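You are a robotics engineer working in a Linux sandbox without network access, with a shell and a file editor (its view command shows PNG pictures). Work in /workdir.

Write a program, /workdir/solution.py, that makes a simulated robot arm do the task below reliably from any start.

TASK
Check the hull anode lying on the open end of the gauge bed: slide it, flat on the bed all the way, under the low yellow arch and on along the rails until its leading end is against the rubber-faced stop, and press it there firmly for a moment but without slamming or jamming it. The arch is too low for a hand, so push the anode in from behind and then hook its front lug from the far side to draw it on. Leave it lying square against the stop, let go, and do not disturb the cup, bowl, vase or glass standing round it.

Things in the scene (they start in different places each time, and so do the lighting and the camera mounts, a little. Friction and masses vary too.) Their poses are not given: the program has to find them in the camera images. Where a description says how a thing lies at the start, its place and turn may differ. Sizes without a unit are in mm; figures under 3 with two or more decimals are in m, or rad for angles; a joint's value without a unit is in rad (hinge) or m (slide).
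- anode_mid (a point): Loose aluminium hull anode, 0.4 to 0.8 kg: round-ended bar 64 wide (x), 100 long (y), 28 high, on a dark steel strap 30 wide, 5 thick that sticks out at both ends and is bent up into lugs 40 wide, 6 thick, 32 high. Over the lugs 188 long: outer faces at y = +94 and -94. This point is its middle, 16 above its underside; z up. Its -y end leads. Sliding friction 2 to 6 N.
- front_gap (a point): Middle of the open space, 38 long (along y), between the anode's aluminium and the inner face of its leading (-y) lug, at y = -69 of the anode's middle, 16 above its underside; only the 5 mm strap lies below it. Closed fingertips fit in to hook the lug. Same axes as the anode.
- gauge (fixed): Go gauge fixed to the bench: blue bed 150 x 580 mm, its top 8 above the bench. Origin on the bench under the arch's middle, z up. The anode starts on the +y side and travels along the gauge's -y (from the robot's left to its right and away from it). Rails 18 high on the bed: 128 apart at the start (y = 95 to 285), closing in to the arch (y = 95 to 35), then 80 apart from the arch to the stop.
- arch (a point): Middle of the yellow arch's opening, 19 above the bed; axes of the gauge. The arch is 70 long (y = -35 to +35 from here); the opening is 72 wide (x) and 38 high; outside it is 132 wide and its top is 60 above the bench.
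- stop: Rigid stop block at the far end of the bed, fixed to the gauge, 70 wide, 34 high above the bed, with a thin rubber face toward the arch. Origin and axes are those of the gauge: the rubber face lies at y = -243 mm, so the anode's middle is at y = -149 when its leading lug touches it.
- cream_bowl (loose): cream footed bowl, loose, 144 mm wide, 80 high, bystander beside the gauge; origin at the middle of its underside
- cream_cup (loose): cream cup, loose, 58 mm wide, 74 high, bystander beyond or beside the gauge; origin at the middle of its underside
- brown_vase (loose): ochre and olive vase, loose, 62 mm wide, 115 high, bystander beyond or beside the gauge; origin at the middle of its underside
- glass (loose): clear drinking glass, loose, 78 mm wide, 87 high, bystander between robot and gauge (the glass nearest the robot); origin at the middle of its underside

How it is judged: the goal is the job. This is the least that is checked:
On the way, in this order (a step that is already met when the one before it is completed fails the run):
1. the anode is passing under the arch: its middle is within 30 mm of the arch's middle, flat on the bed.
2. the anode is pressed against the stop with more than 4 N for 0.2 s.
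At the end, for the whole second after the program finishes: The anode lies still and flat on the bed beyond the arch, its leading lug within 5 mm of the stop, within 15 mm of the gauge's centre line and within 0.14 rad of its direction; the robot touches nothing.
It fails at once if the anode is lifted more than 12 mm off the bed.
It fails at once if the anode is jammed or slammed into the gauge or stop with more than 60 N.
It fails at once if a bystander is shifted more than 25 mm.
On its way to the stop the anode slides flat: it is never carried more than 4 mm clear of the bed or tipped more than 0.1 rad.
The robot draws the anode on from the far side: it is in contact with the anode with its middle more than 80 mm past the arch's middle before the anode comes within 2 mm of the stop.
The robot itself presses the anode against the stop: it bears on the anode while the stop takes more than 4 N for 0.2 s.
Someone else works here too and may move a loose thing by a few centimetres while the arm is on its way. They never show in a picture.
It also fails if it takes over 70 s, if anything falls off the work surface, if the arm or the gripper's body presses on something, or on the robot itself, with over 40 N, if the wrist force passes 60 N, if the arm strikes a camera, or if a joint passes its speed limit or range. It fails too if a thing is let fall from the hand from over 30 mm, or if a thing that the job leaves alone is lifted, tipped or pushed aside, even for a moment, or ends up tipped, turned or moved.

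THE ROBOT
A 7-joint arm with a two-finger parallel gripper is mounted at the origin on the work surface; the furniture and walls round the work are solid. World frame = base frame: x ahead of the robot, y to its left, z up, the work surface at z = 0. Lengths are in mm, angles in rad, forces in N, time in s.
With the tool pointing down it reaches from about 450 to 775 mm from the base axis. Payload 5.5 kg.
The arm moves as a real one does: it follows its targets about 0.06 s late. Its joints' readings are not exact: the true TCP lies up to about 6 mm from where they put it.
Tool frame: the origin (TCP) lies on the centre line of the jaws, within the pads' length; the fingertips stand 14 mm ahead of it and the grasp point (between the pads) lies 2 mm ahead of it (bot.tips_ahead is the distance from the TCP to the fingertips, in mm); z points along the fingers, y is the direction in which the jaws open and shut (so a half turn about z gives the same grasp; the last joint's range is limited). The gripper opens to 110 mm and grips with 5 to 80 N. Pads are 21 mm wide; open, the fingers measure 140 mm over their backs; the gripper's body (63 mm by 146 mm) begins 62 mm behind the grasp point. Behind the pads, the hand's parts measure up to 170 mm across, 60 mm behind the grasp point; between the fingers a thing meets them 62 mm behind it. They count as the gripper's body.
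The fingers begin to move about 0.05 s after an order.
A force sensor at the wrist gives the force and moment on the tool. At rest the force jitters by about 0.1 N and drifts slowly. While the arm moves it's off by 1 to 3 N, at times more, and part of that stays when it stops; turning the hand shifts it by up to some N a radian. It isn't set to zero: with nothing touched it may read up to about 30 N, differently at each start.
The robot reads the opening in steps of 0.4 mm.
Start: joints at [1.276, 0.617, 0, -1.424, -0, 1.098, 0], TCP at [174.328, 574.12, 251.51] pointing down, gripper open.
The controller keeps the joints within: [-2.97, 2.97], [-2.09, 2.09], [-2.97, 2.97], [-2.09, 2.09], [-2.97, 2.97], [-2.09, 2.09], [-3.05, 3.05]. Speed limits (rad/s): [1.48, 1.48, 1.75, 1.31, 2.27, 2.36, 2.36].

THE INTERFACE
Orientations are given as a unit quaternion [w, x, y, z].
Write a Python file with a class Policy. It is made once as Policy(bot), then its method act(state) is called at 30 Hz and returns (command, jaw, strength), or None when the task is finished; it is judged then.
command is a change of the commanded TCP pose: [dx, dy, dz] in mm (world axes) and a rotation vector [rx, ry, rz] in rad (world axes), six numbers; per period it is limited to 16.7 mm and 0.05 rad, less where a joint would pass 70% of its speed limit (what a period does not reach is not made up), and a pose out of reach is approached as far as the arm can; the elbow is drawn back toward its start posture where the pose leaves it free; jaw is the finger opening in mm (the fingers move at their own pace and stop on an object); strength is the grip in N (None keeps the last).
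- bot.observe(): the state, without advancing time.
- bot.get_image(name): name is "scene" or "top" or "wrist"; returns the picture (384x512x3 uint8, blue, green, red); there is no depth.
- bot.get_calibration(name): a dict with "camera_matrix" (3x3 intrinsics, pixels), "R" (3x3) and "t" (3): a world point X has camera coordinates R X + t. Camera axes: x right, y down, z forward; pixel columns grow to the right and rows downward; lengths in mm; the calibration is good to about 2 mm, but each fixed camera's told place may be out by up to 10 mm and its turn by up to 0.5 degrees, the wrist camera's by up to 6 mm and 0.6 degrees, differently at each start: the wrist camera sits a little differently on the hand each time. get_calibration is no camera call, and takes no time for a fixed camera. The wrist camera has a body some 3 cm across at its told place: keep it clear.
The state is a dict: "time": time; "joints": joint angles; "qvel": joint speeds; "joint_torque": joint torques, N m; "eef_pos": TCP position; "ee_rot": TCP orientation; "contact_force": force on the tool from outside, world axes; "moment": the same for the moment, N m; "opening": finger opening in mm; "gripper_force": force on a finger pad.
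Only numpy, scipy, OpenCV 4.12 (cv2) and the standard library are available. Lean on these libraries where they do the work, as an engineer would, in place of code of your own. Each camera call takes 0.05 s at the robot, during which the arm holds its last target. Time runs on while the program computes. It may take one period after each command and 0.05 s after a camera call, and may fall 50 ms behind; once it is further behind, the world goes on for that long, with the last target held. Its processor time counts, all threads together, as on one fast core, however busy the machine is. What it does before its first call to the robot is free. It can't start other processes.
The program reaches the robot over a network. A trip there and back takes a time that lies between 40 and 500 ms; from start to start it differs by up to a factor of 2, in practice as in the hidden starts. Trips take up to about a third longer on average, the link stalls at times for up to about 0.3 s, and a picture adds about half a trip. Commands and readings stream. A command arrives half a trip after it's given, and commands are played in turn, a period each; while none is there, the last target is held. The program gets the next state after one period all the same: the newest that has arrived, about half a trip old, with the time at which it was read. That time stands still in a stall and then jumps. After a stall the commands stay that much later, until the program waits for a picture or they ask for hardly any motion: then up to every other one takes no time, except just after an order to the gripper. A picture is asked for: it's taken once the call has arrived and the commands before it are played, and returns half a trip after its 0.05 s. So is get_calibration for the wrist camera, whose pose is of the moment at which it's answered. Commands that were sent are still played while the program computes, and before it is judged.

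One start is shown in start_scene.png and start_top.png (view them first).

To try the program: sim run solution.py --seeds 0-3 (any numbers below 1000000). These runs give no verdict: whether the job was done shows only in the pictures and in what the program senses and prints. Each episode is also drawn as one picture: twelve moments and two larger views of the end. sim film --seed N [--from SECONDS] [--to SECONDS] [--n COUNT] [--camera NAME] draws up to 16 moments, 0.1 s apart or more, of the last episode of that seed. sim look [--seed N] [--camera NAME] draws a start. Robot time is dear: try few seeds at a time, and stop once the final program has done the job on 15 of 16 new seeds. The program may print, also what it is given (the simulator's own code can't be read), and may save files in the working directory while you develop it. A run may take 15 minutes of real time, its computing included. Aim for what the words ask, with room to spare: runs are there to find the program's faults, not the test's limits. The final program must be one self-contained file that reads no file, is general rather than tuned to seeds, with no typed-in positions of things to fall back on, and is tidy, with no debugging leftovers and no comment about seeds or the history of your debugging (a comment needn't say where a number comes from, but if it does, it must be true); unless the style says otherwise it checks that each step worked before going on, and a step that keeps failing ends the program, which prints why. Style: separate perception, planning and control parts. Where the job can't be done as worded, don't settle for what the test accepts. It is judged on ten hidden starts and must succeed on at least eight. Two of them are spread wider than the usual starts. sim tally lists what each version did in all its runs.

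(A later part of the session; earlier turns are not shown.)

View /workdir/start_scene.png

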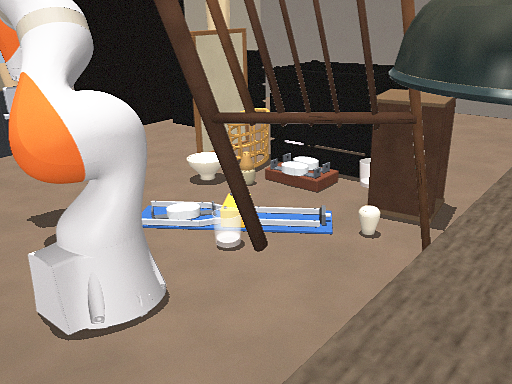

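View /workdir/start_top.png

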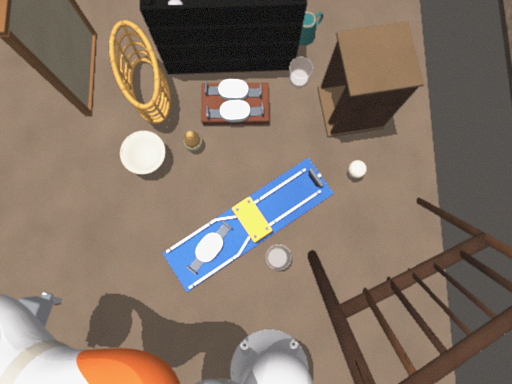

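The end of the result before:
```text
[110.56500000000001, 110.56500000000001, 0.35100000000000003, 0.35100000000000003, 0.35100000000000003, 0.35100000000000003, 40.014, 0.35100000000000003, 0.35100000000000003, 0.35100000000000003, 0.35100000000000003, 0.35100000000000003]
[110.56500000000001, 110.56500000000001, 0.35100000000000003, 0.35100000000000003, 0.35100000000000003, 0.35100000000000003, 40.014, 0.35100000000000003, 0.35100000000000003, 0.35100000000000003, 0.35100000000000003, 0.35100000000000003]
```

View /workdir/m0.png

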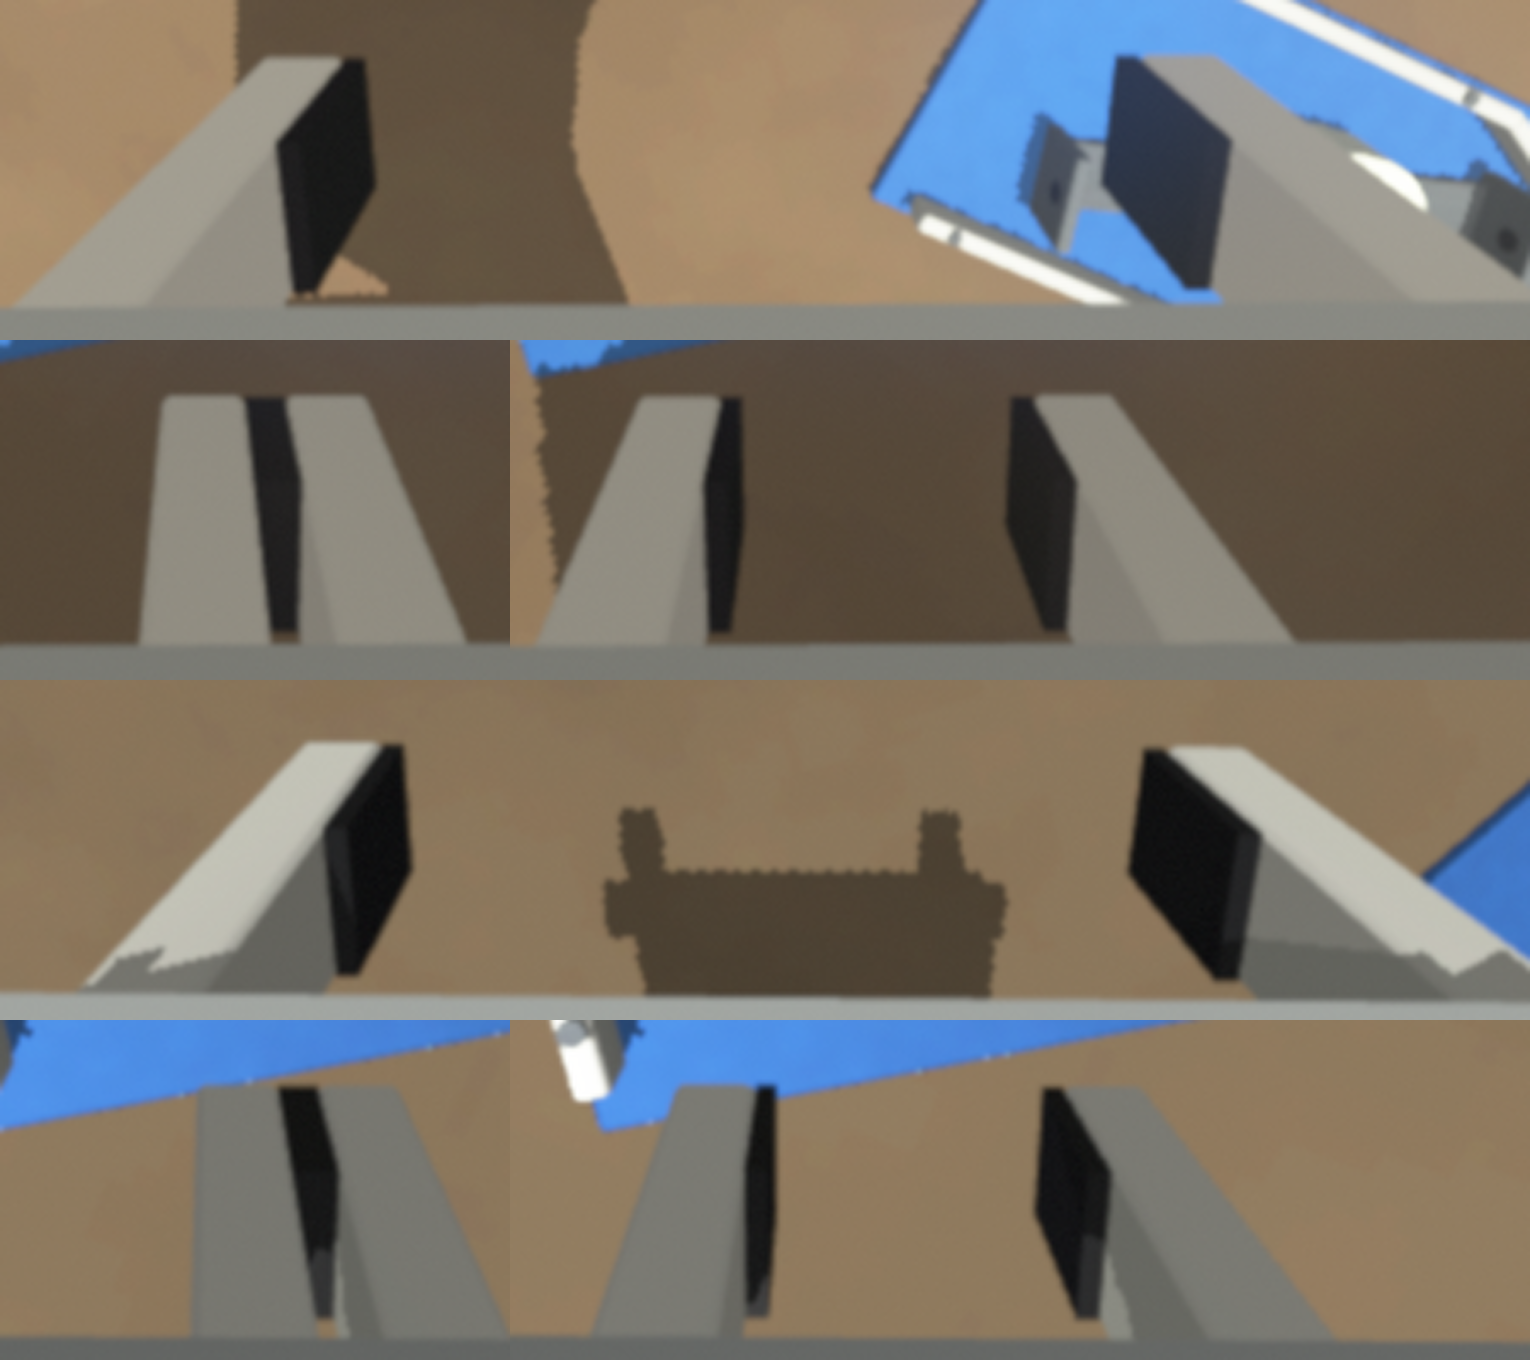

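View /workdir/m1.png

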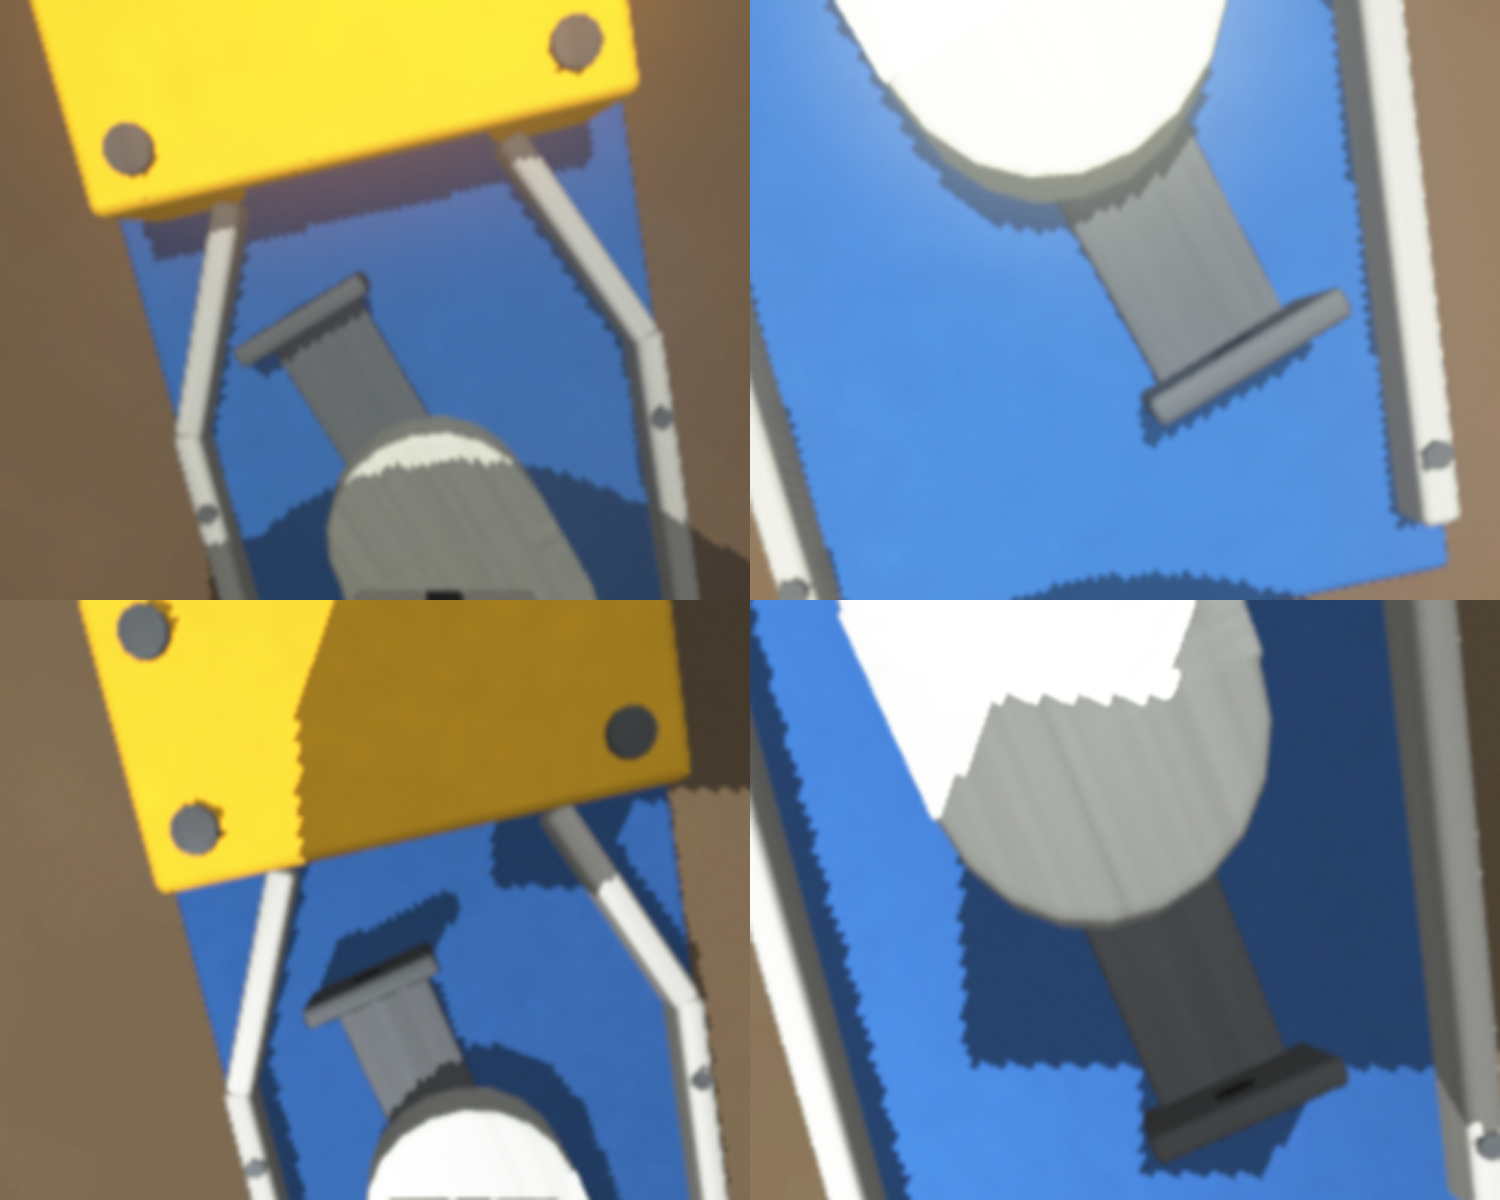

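```bash
cd /workdir; cat > dev/p1.py <<'E'
"""Slide a hull anode through a go gauge: push it under the arch, hook it, press it home.

Perception   Finds the gauge in the top picture, then fits models of the finger pads,
             the gauge and the anode to edges in the wrist pictures.
Planning     Turns those poses into fingertip paths, in the gauge's frame.
Control      Streams the paths to the arm and watches the wrist force.
Policy       Runs the steps in order and checks each of them.

Units are mm, rad, N and s. The anode travels along the gauge's -y.
"""
from collections import namedtuple

import cv2
import numpy as np
from scipy.ndimage import gaussian_filter1d, map_coordinates
from scipy.optimize import least_squares
from scipy.spatial.transform import Rotation

cv2.setNumThreads(1)

BED_TOP = 8.0
BED_HALF_WIDTH, BED_HALF_LENGTH = 75.0, 290.0
ARCH_HALF_LENGTH, ARCH_TOP = 35.0, 60.0
STOP_Y = -243.0
LUG_OUTER, LUG_INNER, LUG_TOP = 94.0, 88.0, BED_TOP + 32.0
FRONT_GAP_Y = -69.0
FINGER_HALF_WIDTH, FINGER_THICKNESS = 10.5, 15.0


class StepFailed(Exception):
    """A step did not work; the message says why."""


def turn_z(points, angle):
    """The points (..., 3) turned about the z axis."""
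    c, s = np.cos(angle), np.sin(angle)
    return np.asarray(points, float) @ np.array([[c, s, 0], [-s, c, 0], [0, 0, 1]])


class Pose(namedtuple("Pose", "x y z yaw")):
    """An upright frame within its parent frame."""

    def apply(self, points):
        return turn_z(points, self.yaw) + self[:3]


# ----------------------------------------------------------------------------------------
# Perception
# ----------------------------------------------------------------------------------------

PLAIN, BLUE, YELLOW, BLACK, HIDDEN = range(5)
Solid = namedtuple("Solid", "corners colour")
Edges = namedtuple("Edges", "points owner normal colour")


def box(xs, ys, zs):
    return np.array([[x, y, z] for x in xs for y in ys for z in zs], float)


def gauge_solids():
    """The gauge as convex solids: those drawn before the anode, and those drawn over it."""
    rail_thickness, rail_z = 8.0, (BED_TOP, BED_TOP + 18)
    runs = [((64, 285), (64, 95)), ((64, 95), (36, 35)), ((40, -35), (40, -225))]
    under = [Solid(box((-BED_HALF_WIDTH, BED_HALF_WIDTH), (-BED_HALF_LENGTH, BED_HALF_LENGTH),
                       (BED_TOP,)), BLUE),
             Solid(box((-35, 35), (STOP_Y - 12, STOP_Y), (BED_TOP, BED_TOP + 34)), PLAIN)]
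    over = [Solid(box((-66, 66), (-ARCH_HALF_LENGTH, ARCH_HALF_LENGTH),
                      (BED_TOP + 38, ARCH_TOP)), YELLOW)]
    for side in (-1, 1):
        for run in runs:
            ends = [box((side * x, side * (x + rail_thickness)), (y,), rail_z) for x, y in run]
            under.append(Solid(np.vstack(ends), PLAIN))
        over.append(Solid(box((side * 36, side * 66), (-ARCH_HALF_LENGTH, ARCH_HALF_LENGTH),
                              (BED_TOP, BED_TOP + 38)), YELLOW))
    return under, over


def anode_solids():
    """The anode as convex solids, with its origin at the middle of its underside."""
    arc = np.linspace(0, np.pi, 9)
    body = [[end * radius * np.cos(a), end * (18 + radius * np.sin(a)), z]
            for radius, z in ((32, 0), (29, 28)) for end in (-1, 1) for a in arc]
    parts = [np.array(body), box((-15, 15), (-LUG_INNER, LUG_INNER), (0, 5))]
    parts += [box((-20, 20), (end * LUG_INNER, end * LUG_OUTER), (0, 32)) for end in (-1, 1)]
    return [Solid(part, PLAIN) for part in parts]


def pad_solids(opening, tip):
    """The two black finger pads in the tool frame."""
    return [Solid(box((-FINGER_HALF_WIDTH, FINGER_HALF_WIDTH),
                      (side * opening / 2, side * (opening / 2 + 3)), (tip - 28, tip)), BLACK)
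            for side in (-1, 1)]


def hand_solids(opening, tip):
    """What the hand hides from its camera, with a margin, in the tool frame."""
    fingers = [box((-12, 12), (side * (opening / 2 - 2), side * (opening / 2 + FINGER_THICKNESS + 2)),
                   (-60, tip)) for side in (-1, 1)]
    return [Solid(part, HIDDEN) for part in fingers + [box((-25, 60), (-85, 85), (-60,))]]


class Camera(namedtuple("Camera", "matrix rot shift")):
    """A pinhole camera: a point X has camera coordinates rot X + shift."""

    @classmethod
    def told(cls, calibration):
        return cls(*(np.array(calibration[key], float) for key in ("camera_matrix", "R", "t")))

    def project(self, points):
        rays = (points @ self.rot.T + self.shift) @ self.matrix.T
        return rays[..., :2] / rays[..., 2:]

    def onto_plane(self, pixels, z):
        rays = np.c_[pixels, np.ones(len(pixels))] @ np.linalg.inv(self.matrix).T @ self.rot
        centre = -self.rot.T @ self.shift
        return centre + rays * ((z - centre[2]) / rays[:, 2:])

    def in_frame(self, rot, origin):
        """The same camera for points given in the frame with these axes and this origin."""
        return Camera(self.matrix, self.rot @ rot, self.rot @ origin + self.shift)

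    def nudged(self, change):
        """The camera moved by change[:3] and turned by change[3:], in its own axes."""
        turn = Rotation.from_rotvec(change[3:]).as_matrix()
        return Camera(self.matrix, turn @ self.rot, turn @ self.shift + change[:3])


def colour_maps(image):
    """How blue, yellow and black each pixel is, in measures that shadows hardly change."""
    b, g, r = cv2.split(image.astype(np.float32) + 4)
    return {BLUE: np.clip((b - r) / (b + r), -0.05, 1),
            YELLOW: np.clip((g - b) / (g + b) - 0.1, 0, 1),
            BLACK: -0.4 * np.log(b + g + r)}


def paint(outlines, colours, shape):
    """A picture of colour labels: the convex hulls of the outlines, drawn in order."""
    labels = np.full(shape, PLAIN, np.uint8)
    for outline, colour in zip(outlines, colours):
        hull = cv2.convexHull(np.round(outline * 16).astype(np.int32))
        cv2.fillConvexPoly(labels, hull, colour, shift=4)
    return labels


def visible_edges(solids, project, shape, spacing=4.0, border=8):
    """Points on the solids' outlines where a colour should end; normals point out of it."""
    outlines = [project(solid.corners, np.full(len(solid.corners), i))
                for i, solid in enumerate(solids)]
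    labels = paint(outlines, [solid.colour for solid in solids], shape)
    points, owner, normal = [], [], []
    for i, (solid, outline) in enumerate(zip(solids, outlines)):
        hull = cv2.convexHull(outline.astype(np.float32), returnPoints=False).ravel()
        for a, b in zip(hull, np.roll(hull, -1)):
            side = outline[b] - outline[a]
            count = int(min(np.linalg.norm(side) / spacing + 0.5, 300))
            if count and solid.colour != HIDDEN:
                along = (np.arange(count)[:, None] + 0.5) / count
                points.append(solid.corners[a] + along * (solid.corners[b] - solid.corners[a]))
                owner += [i] * count
                normal += [np.array([side[1], -side[0]]) / np.linalg.norm(side)] * count
    points, owner, normal = np.vstack(points), np.array(owner), np.array(normal)
    pixels = project(points, owner)

    def label_at(offset):
        return map_coordinates(labels, (pixels + offset * normal).T[::-1], order=0, cval=HIDDEN)

    inner, outer = label_at(-1.5), label_at(1.5)
    own = np.array([solid.colour for solid in solids])[owner]
    colour = np.where(own == PLAIN, outer, own)
    keep = ((inner == own) & (outer != own) & np.isin(colour, (BLUE, YELLOW, BLACK))
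            & ((own != PLAIN) | (outer == BLUE)) & (label_at(3.5) == outer) & (outer != HIDDEN)
            & np.all((pixels > border) & (pixels < np.array(shape[::-1]) - border), axis=1))
    normal[own == PLAIN] *= -1
    return Edges(points[keep], owner[keep], normal[keep], colour[keep])


def find_edges(edges, pixels, maps, reach):
    """Offsets along the normals to where each colour really ends, and whether it does."""
    step, min_slope = 0.5, 0.025
    offsets = np.arange(-reach - 1, reach + 1 + step, step)
    probes = pixels[:, None] + offsets[:, None] * edges.normal[:, None]
    profiles = np.zeros(probes.shape[:2])
    for colour, picture in maps.items():
        rows = edges.colour == colour
        profiles[rows] = map_coordinates(picture, probes[rows].transpose(2, 0, 1)[::-1],
                                         order=1, mode="nearest")
    slope = -gaussian_filter1d(profiles, 1.5, axis=1, order=1, mode="nearest") / step
    peak = 1 + np.argmax(slope[:, 1:-1], axis=1)
    before, top, after = (slope[np.arange(len(peak)), peak + k] for k in (-1, 0, 1))
    fine = np.clip(0.5 * (after - before) / np.maximum(2 * top - before - after, 1e-6), -1, 1)
    return offsets[peak] + step * fine, top > min_slope


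def fit_edges(solids, project, guess, spread, maps, reaches):
    """Adjust the parameters of project(params, points, owner) until model and picture agree.

    The parameters are held to guess +- spread. Returns them with, for each edge point,
    its solid and whether the picture confirms it.
    """
    params, shape = np.array(guess, float), maps[BLUE].shape
    for reach in reaches:
        edges = visible_edges(solids, lambda *where: project(params, *where), shape)
        pixels = project(params, edges.points, edges.owner)
        offset, found = find_edges(edges, pixels, maps, reach)
        seen = pixels + offset[:, None] * edges.normal

        def misses(trial):
            error = project(trial, edges.points, edges.owner) - seen
            return np.sum(error * edges.normal, axis=1)

        params = least_squares(
            lambda trial: np.r_[misses(trial)[found], (trial - guess) / spread], params,
            x_scale=spread, loss="cauchy", f_scale=max(reach / 4, 0.7), max_nfev=8).x
    return params, edges.owner, found & (np.abs(misses(params)) < 2.0)


def find_gauge(image, camera):
    """The gauge's rough pose from the top picture: a blue bed with a yellow arch across it."""
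    maps = colour_maps(image)
    blue = cv2.morphologyEx(np.uint8(maps[BLUE] > 0.25), cv2.MORPH_OPEN, np.ones((2, 2), np.uint8))
    count, blobs = cv2.connectedComponents(cv2.dilate(blue | np.uint8(maps[YELLOW] > 0.12),
                                                      np.ones((5, 5), np.uint8)))
    best = np.argmax(np.bincount(blobs[blue > 0], minlength=count))
    pixels = np.argwhere((blobs == best) & (blue > 0))[:, ::-1]
    if len(pixels) < 500:
        raise StepFailed("no blue gauge bed in the top picture")
    bed = camera.onto_plane(pixels, BED_TOP)[:, :2].astype(np.float32)
    centre, size, angle = cv2.minAreaRect(bed)
    if abs(max(size) - 2 * BED_HALF_LENGTH) > 50 or abs(min(size) - 2 * BED_HALF_WIDTH) > 30:
        raise StepFailed(f"the blue patch ({max(size):.0f} x {min(size):.0f} mm) is not the gauge")
    yaw = np.radians(angle + (90 if size[0] > size[1] else 0))
    to_robots_left = [-centre[1], centre[0], 0]
    if turn_z([0, 1, 0], yaw) @ to_robots_left < 0:
        yaw += np.pi
    return Pose(*centre, 0.0, yaw)


class WristVision:
    """Keeps the poses of the gauge (in the world) and of the anode (in the gauge)."""

    def __init__(self, mount, tip, gauge):
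        self.mount, self.tip = mount, tip
        self.gauge, self.anode = gauge, None
        self.gauge_spread = np.array([15.0, 15.0, 8.0, 0.03])
        self.under, self.over = gauge_solids()
        self.anode_parts = anode_solids()

    def calibrate(self, image, opening):
        """Correct the camera's place on the hand from where the open pads appear."""
        maps, pads, margin = colour_maps(image), pad_solids(opening, self.tip), 24
        outlines = [self.mount.project(pad.corners) for pad in pads]
        drawn = np.float32(paint(outlines, [BLACK, BLACK], image.shape[:2]) == BLACK)
        match = cv2.matchTemplate(np.float32(image.max(axis=2) < 45),
                                  drawn[margin:-margin, margin:-margin], cv2.TM_CCORR)
        pixel_shift = np.array(cv2.minMaxLoc(match)[3]) - margin
        depth = (self.mount.rot @ pads[0].corners.mean(axis=0) + self.mount.shift)[2]
        guess = np.r_[pixel_shift * depth / self.mount.matrix[0, 0], np.zeros(4)]
        change, _, confirmed = fit_edges(
            pads, lambda trial, points, _: self.mount.nudged(trial).project(points),
            guess, np.array([4, 4, 4, 0.001, 0.001, 0.005]), maps, (7, 4, 2))
        if confirmed.mean() < 0.6:
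            raise StepFailed("the finger pads were not recognised in the wrist picture")
        self.mount = self.mount.nudged(change)

    def update(self, image, tool_rot, tool_pos, opening, y_range):
        """Refit the gauge, and find the anode with its middle in y_range."""
        maps = colour_maps(image)
        camera = self.mount.in_frame(tool_rot.T, -tool_rot.T @ tool_pos)
        hand = [Solid(solid.corners @ tool_rot.T + tool_pos, HIDDEN)
                for solid in hand_solids(opening, self.tip)]
        solids = self.under + self.anode_parts + self.over + hand
        body = np.repeat(["gauge", "anode", "gauge", "hand"],
                         [len(self.under), len(self.anode_parts), len(self.over), len(hand)])
        is_anode, is_hand = body == "anode", body == "hand"

        def project(params, points, owner):
            anode = Pose(params[4], params[5], BED_TOP, params[6])
            placed = np.where(is_anode[owner, None], anode.apply(points), points)
            placed = np.where(is_hand[owner, None], points, Pose(*params[:4]).apply(placed))
            return camera.project(placed)

        rough = self._search_anode(maps[BLUE], camera, hand, y_range)
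        params, owner, confirmed = fit_edges(
            solids, project, np.r_[self.gauge, rough], np.r_[self.gauge_spread, 10, 10, 0.1],
            maps, (12, 8, 4, 3))
        for name, points in (("gauge", ~is_anode[owner]), ("anode", is_anode[owner])):
            if confirmed[points].sum() < max(25, 0.55 * points.sum()):
                raise StepFailed(f"the {name} was not recognised in the wrist picture")
        self.gauge, self.anode = Pose(*params[:4]), Pose(params[4], params[5], BED_TOP, params[6])
        self.gauge_spread = np.array([1.0, 1.0, 0.5, 0.004])

    def _search_anode(self, blue, camera, hand, y_range):
        """Rough (x, y, yaw) of the anode: its outline is matched to a plan view of the bed."""
        cell, half = 2.0, np.array([30, 56])
        cover = hand + [Solid(self.gauge.apply(s.corners), HIDDEN) for s in self.over]
        hidden = paint([camera.project(s.corners) for s in cover], [HIDDEN] * len(cover), blue.shape)
        evidence = np.where(hidden == HIDDEN, 0, np.clip((0.22 - blue) / 0.1, -1, 1))
        xs = np.arange(-36 - cell * half[0], 37 + cell * half[0], cell)
        ys = np.arange(y_range[0] - cell * half[1], y_range[1] + cell * half[1] + 1, cell)
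        grid = np.stack([*np.meshgrid(xs, ys), np.full((len(ys), len(xs)), BED_TOP + 16)], axis=-1)
        pixels = camera.project(self.gauge.apply(grid)).astype(np.float32)
        plan = cv2.remap(evidence.astype(np.float32), pixels, None, cv2.INTER_LINEAR)
        candidates = []
        for yaw in np.linspace(-0.48, 0.48, 25):
            outlines = [turn_z(s.corners, yaw)[:, :2] / cell + half for s in self.anode_parts]
            shape = np.float32(paint(outlines, [1] * len(outlines), 2 * half[::-1] + 1))
            template = 2 * shape - cv2.dilate(shape, np.ones((9, 9), np.uint8))
            _, score, _, (col, row) = cv2.minMaxLoc(cv2.matchTemplate(plan, template, cv2.TM_CCORR))
            candidates.append((score, xs[col + half[0]], ys[row + half[1]], yaw))
        return max(candidates)[1:]
E
cat > dev/off.py <<'E'
import sys,pickle,glob,time; sys.path.insert(0,'dev')
import p1 as S
from p1 import *
np.set_printoptions(precision=3,suppress=True)
def rot(q): return Rotation.from_quat([q[1],q[2],q[3],q[0]]).as_matrix()
orig=S.fit_edges; last={}
def fe(solids,project,guess,spread,maps,reaches):
    r=orig(solids,project,guess,spread,maps,reaches)
    e=visible_edges(solids,lambda *w:project(r[0],*w),maps[BLUE].shape); px=project(r[0],e.points,e.owner)
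    o,f=find_edges(e,px,maps,3); last.update(px=px,e=e,o=o,f=f)
    print('  guess',np.array(guess),'fit',r[0],'conf',r[2].mean().round(2),len(r[2]))
    print('     ',{int(k):(int((e.owner==k).sum()),round(float(np.median(o[e.owner==k])),2)) for k in np.unique(e.owner)})
    return r
S.fit_edges=fe
def draw(im):
    im=cv2.resize(im[:320,80:460],None,fx=2,fy=2,interpolation=cv2.INTER_CUBIC)
    for p,o,f in zip(last['px'],last['o'],last['f']):
        cv2.circle(im,tuple(np.round((p-[80,0])*2+.5).astype(int).tolist()),1,(0,255,0) if f and abs(o)<1.5 else (0,0,255),-1)
    return im
if __name__=='__main__':
  for k,f in enumerate(sorted(glob.glob('dev/sv*.pkl'))):
    L,_=pickle.load(open(f,'rb'))
    g=find_gauge(L[0][1],Camera.told(L[0][2])); print(np.array(g))
    st=L[1][3]; V=WristVision(Camera.told(L[1][2]).in_frame(rot(st['ee_rot']),st['eef_pos']),14,g)
    V.calibrate(L[1][1],st['opening']); I=[draw(L[1][1])]
    for i in (2,4,5,7,11):
        if i==11:i=10
        st=L[i][3]; t=time.process_time()
        try: V.update(L[i][1],rot(st['ee_rot']),st['eef_pos'],st['opening'],(100,240))
        except Exception as e: print(repr(e))
        print('t',time.process_time()-t); I.append(draw(L[i][1]))
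    cv2.imwrite(f'm{k}.png',np.vstack([np.hstack(I[:3]),np.hstack(I[3:])]))
E
python3 dev/off.py
```

View /workdir/m0.png

```text
[455.612 284.954   0.      0.833]
  guess [-3.675  1.378  0.     0.     0.     0.   ] fit [-4.917  2.749  3.176 -0.    -0.    -0.004] conf 1.0 83
      {0: (43, -0.41), 1: (40, -0.67)}
  guess [455.612 284.954   0.      0.833  -8.    134.      0.32 ] fit [467.228 268.983   0.995   0.832  -3.234 153.345   0.324] conf 0.75 306
      {0: (47, -0.96), 2: (39, 0.06), 3: (27, -0.19), 5: (39, 0.12), 6: (25, -0.15), 8: (46, -2.64), 9: (35, 0.16), 10: (17, 0.53), 11: (17, 1.61), 12: (2, -3.0), 14: (12, -3.4)}
t 0.09731350599999988
  guess [467.228 268.983   0.995   0.832  -4.    154.      0.32 ] fit [464.317 271.497   1.538   0.832  -2.586 146.997   0.321] conf 0.72 264
      {0: (19, 0.18), 2: (54, -0.16), 5: (56, -0.15), 6: (9, 1.6), 8: (71, -3.16), 9: (34, 0.28), 11: (22, -0.04)}
StepFailed('the anode was not recognised in the wrist picture')
t 0.09677879700000003
  guess [467.228 268.983   0.995   0.832  -2.    154.      0.32 ] fit [463.828 271.335   0.842   0.831  -2.396 147.375   0.324] conf 0.92 270
      {0: (48, -0.02), 2: (52, 0.03), 5: (63, 0.05), 8: (31, -0.5), 9: (42, 0.56), 11: (32, 0.53)}
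t 0.10035887200000015
  guess [463.828 271.335   0.842   0.831  -2.    150.      0.32 ] fit [470.355 267.087  -4.006   0.838  -2.551 157.46    0.324] conf 0.94 340
      {0: (40, -0.03), 2: (36, 0.57), 3: (35, -1.52), 5: (28, 1.74), 6: (32, -0.25), 8: (35, -0.39), 9: (20, 0.07), 10: (22, 0.15), 11: (3, 1.47), 12: (68, -0.16), 13: (12, 0.05), 14: (11, -0.96)}
t 0.10079329100000001
  guess [470.355 267.087  -4.006   0.838 -36.    100.      0.48 ] fit [473.774 266.705  -3.318   0.834 -36.    100.      0.48 ] conf 0.72 296
      {0: (129, -0.55), 1: (59, 0.52), 4: (61, -0.09), 7: (47, -0.32)}
StepFailed('the anode was not recognised in the wrist picture')
t 0.09054772300000002
[576.485 102.867   0.      0.575]
  guess [0.    4.594 0.    0.    0.    0.   ] fit [ 0.112  4.399  5.301 -0.     0.     0.001] conf 0.88 84
      {0: (44, -0.78), 1: (40, -0.88)}
  guess [576.485 102.867   0.      0.575  -8.    156.      0.2  ] fit [572.049  91.289  -2.299   0.574   1.869 162.129   0.215] conf 0.81 329
      {0: (44, -0.51), 2: (39, 0.3), 3: (27, -1.44), 5: (37, 0.27), 6: (27, -1.15), 8: (42, -2.98), 9: (34, -0.08), 10: (17, 0.19), 11: (16, 0.1), 12: (21, -0.66), 13: (11, -0.98), 14: (13, -1.1)}
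t 0.08468644999999997
  guess [572.049  91.289  -2.299   0.574   2.    164.      0.24 ] fit [569.371  95.684   0.708   0.573   2.078 155.737   0.216] conf 0.7 294
      {0: (25, 3.31), 2: (55, -0.04), 3: (3, 0.15), 5: (53, -0.08), 6: (20, 0.03), 8: (65, -3.29), 9: (44, 0.08), 10: (4, 0.22), 11: (24, 0.1)}
StepFailed('the anode was not recognised in the wrist picture')
t 0.11091551599999994
  guess [572.049  91.289  -2.299   0.574   2.    166.      0.24 ] fit [566.967  99.198   0.697   0.572   4.584 152.047   0.248] conf 0.85 282
      {0: (32, 0.07), 2: (57, -0.05), 5: (66, -0.0), 8: (55, 0.01), 9: (38, 0.38), 11: (34, 0.37)}
t 0.10688788399999982
  guess [566.967  99.198   0.697   0.572   2.    152.      0.24 ] fit [572.349  94.344  -4.596   0.58    1.742 162.136   0.22 ] conf 1.0 380
      {0: (43, 0.18), 2: (31, 0.93), 3: (34, -0.49), 5: (24, 1.57), 6: (33, -0.63), 7: (11, -0.06), 8: (19, -0.29), 9: (18, -0.23), 10: (21, 0.19), 12: (123, -0.43), 13: (11, -0.1), 14: (10, -0.96)}
t 0.10600806700000032
  guess [572.349  94.344  -4.596   0.58  -36.    100.      0.48 ] fit [576.612  92.707  -3.293   0.576 -36.    100.      0.48 ] conf 0.68 268
      {0: (120, -0.82), 1: (57, -0.2), 4: (52, -0.32), 7: (40, -0.67)}
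StepFailed('the anode was not recognised in the wrist picture')
t 0.09876806900000012
```

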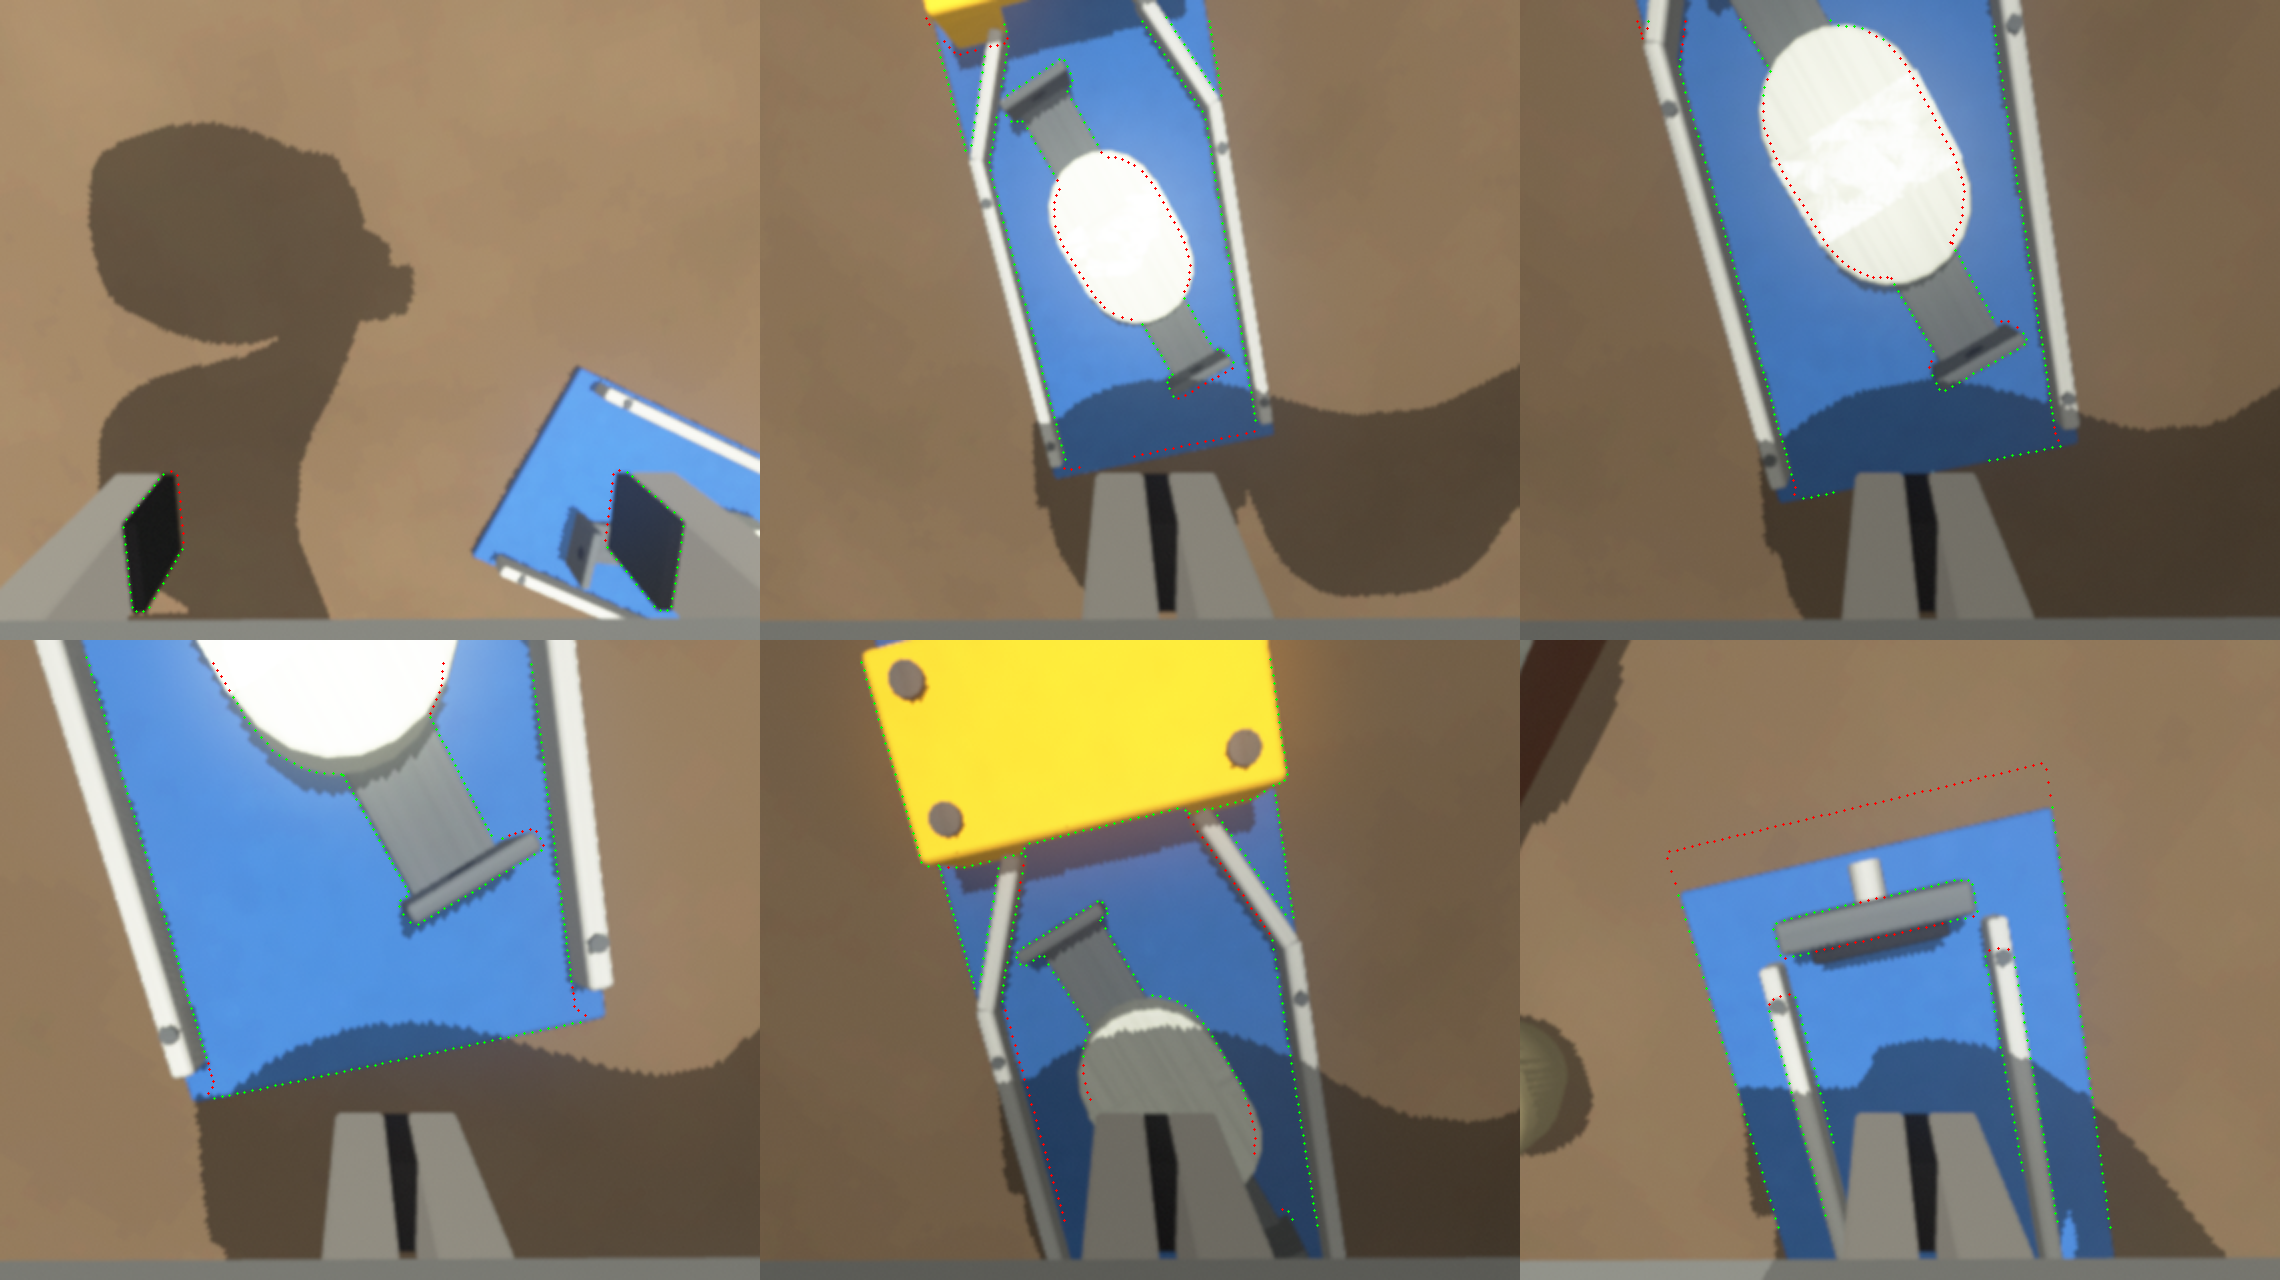

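```bash
cd /workdir; cat > dev/bundle.py <<'E'
import sys,pickle,glob; sys.path.insert(0,'dev')
from p1 import *
np.set_printoptions(precision=3,suppress=True,linewidth=200)
def rot(q): return Rotation.from_quat([q[1],q[2],q[3],q[0]]).as_matrix()
names='rear front railend thick funx farend stopback stopface r0 r1 k1 knee'.split()
G0=np.array([298,-282,290,8,36,-240,-260,-247,32,32,0,95.])
def solids(G):
    rear,front,re,th,fx,fe,sb,sf,r0,r1,k1,kn=G
    U=[Solid(box((-75,75),(front,rear),(8,)),BLUE),Solid(box((-35,35),(sb,sf),(8,42)),PLAIN)]
    O=[Solid(box((-66,66),(-35,35),(46,60)),YELLOW)]
    for s in(-1,1):
        for run in [((64,re),(64,kn)),((64,kn),(fx,35)),((40,-35),(40,fe))]:
            U.append(Solid(np.vstack([box((s*x,s*(x+th)),(y,),(8,26)) for x,y in run]),PLAIN))
        O.append(Solid(box((s*36,s*66),(-35,35),(8,46)),YELLOW))
    A=anode_solids(); arc=np.linspace(0,np.pi,9)
    A[0]=Solid(np.array([[e*r*np.cos(a),e*(18+r*np.sin(a)),z] for r,z in((r0,0),(r1,28)) for e in(-1,1) for a in arc]),PLAIN)
    return U+A+O
for k,(f,init) in enumerate(zip(sorted(glob.glob('dev/sv*.pkl')),([470,267,0,.833,-2.5,156,.324],[572,93,0,.574,2,162,.216]))):
    L,_=pickle.load(open(f,'rb')); st=L[1][3]
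    V=WristVision(Camera.told(L[1][2]).in_frame(rot(st['ee_rot']),st['eef_pos']),14,None); V.calibrate(L[1][1],st['opening'])
    x0=np.r_[G0,init,np.zeros(6)]; x=x0.copy(); views=[2,4,5,7,8,10]
    sp=np.r_[[10]*10,.2,5,[20,20,10,.1,10,10,.1],[.3,.3,3,.01,.01,.01]]
    def proj(x,i,pts,own):
        st=L[i][3];R=rot(st['ee_rot']); cam=V.mount.nudged(x[19:]).in_frame(R.T,-R.T@st['eef_pos'])
        p=x[12:19]; an=(own>=8)&(own<12)
        w=Pose(*p[:4]).apply(np.where(an[:,None],Pose(p[4],p[5],8,p[6]).apply(pts),pts))
        w=np.where((own>=15)[:,None],pts@R.T+st['eef_pos'],w)
        c=cam.matrix[:2,2]; d=(cam.project(w)-c); return c+d*(1+x[10]*(d**2).sum(1,keepdims=True)/294**2)
    for reach in(10,6,4,3,3):
        data=[]; S0=solids(x[:12])
        for i in views:
            e=visible_edges(S0+hand_solids(L[i][3]['opening'],14),lambda p,o:proj(x,i,p,o),(384,512)); px=proj(x,i,e.points,e.owner)
            o,fd=find_edges(e,px,colour_maps(L[i][1]),reach)
            # each point as a blend of two corners
            J=np.zeros((len(px),3,12)); D=[solids(x[:12]+np.eye(12)[j]) for j in range(12)]
            for n,(p,w) in enumerate(zip(e.points,e.owner)):
                C=S0[w].corners; dd=np.linalg.norm(C-p,axis=1); ex=dd[:,None]+dd[None]-np.linalg.norm(C[:,None]-C[None],axis=2)+1e-7*(dd[:,None]+dd[None])
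                a,b=np.unravel_index(ex.argmin(),ex.shape); t=dd[a]/(dd[a]+dd[b])
                for j in range(12): dc=D[j][w].corners-C; J[n,:,j]=dc[a]*(1-t)+dc[b]*t
            data.append((i,e,px+o[:,None]*e.normal,fd,J))
        xc=x.copy()
        def res(y): return np.concatenate([((proj(y,i,e.points+J@(y-xc)[:12],e.owner)-s)*e.normal).sum(1)[fd] for i,e,s,fd,J in data]+[(y-x0)/sp])
        r=least_squares(res,x,x_scale=sp,loss='cauchy',f_scale=reach/5); x=r.x
    print(dict(zip(names,x[:12].round(3).tolist())),x[12:19],x[19:],np.median(abs(r.fun)))
    for i,e,s,fd,J in data:
        o=((proj(x,i,e.points,e.owner)-s)*e.normal).sum(1); print(i,{int(k):round(float(np.median(o[e.owner==k])),2) for k in np.unique(e.owner)})
E
python3 dev/bundle.py
python3 -c "
import cv2,numpy as np,pickle,glob
cv2.imwrite('m1.png',np.hstack([cv2.resize(pickle.load(open(f,'rb'))[0][10][1][70:220,160:370],None,fx=4,fy=4,interpolation=2) for f in sorted(glob.glob('dev/sv*.pkl'))]))"
```

View /workdir/m1.png

```text
{'rear': 299.11, 'front': -276.769, 'railend': 284.321, 'thick': 7.976, 'funx': 35.258, 'farend': -241.452, 'stopback': -257.561, 'stopface': -241.162, 'r0': 30.589, 'r1': 32.514, 'k1': -0.008, 'knee': 96.912} [470.447 266.174  -2.089   0.841  -2.384 156.047   0.321] [-0.    -0.001  0.157 -0.003 -0.004  0.008] 0.33810444362788483
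2 {0: 0.21, 2: -0.24, 3: 0.15, 5: -0.84, 6: 0.33, 8: 0.19, 9: 0.03, 10: -0.15, 11: -0.24, 12: 1.85, 14: 2.04}
4 {0: -0.12, 2: -0.25, 5: -1.57, 6: -1.51, 8: 0.03, 9: -0.07, 11: -0.41}
5 {0: -0.02, 2: -0.2, 11: -1.07}
7 {0: 0.51, 2: -0.87, 3: 0.75, 5: -0.64, 6: 0.53, 8: -0.01, 9: -0.16, 10: -1.78, 11: -1.73, 12: 0.06, 13: 0.35, 14: 0.42}
8 {0: 0.57, 4: -0.51, 7: -0.31, 12: 1.62, 13: 3.58, 14: 3.5}
10 {0: 0.27, 1: -0.03, 4: -0.12, 7: 0.01}
{'rear': 299.059, 'front': -278.016, 'railend': 284.324, 'thick': 8.292, 'funx': 35.028, 'farend': -242.709, 'stopback': -258.329, 'stopface': -243.429, 'r0': 30.512, 'r1': 32.738, 'k1': -0.015, 'knee': 95.284} [574.379  94.737  -2.187   0.584   1.795 160.329   0.214] [-0.001 -0.     0.175  0.001  0.004  0.012] 0.3773947566369728
2 {0: 0.18, 2: -0.31, 3: 0.24, 5: -0.36, 6: 0.22, 8: 0.23, 9: 0.09, 10: -0.03, 11: -0.22, 12: 3.37, 13: 2.63, 14: 2.63}
4 {0: -0.04, 2: -0.93, 3: -0.83, 5: -0.66, 6: -0.3, 8: -0.16, 9: -0.03, 10: -1.18, 11: -0.31}
5 {0: 0.17, 2: -1.76, 11: -0.88}
7 {0: 0.5, 2: -1.19, 3: 0.43, 5: -0.55, 6: 0.88, 7: -0.17, 8: 0.02, 9: 0.17, 10: -2.29, 12: 0.52, 13: 0.01, 14: -0.07}
8 {0: 0.57, 1: -0.39, 4: -0.38, 7: -0.24, 12: 2.58, 13: 3.42, 14: 3.44}
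10 {0: 0.32, 1: 0.09, 4: -0.12, 7: -0.06}
```

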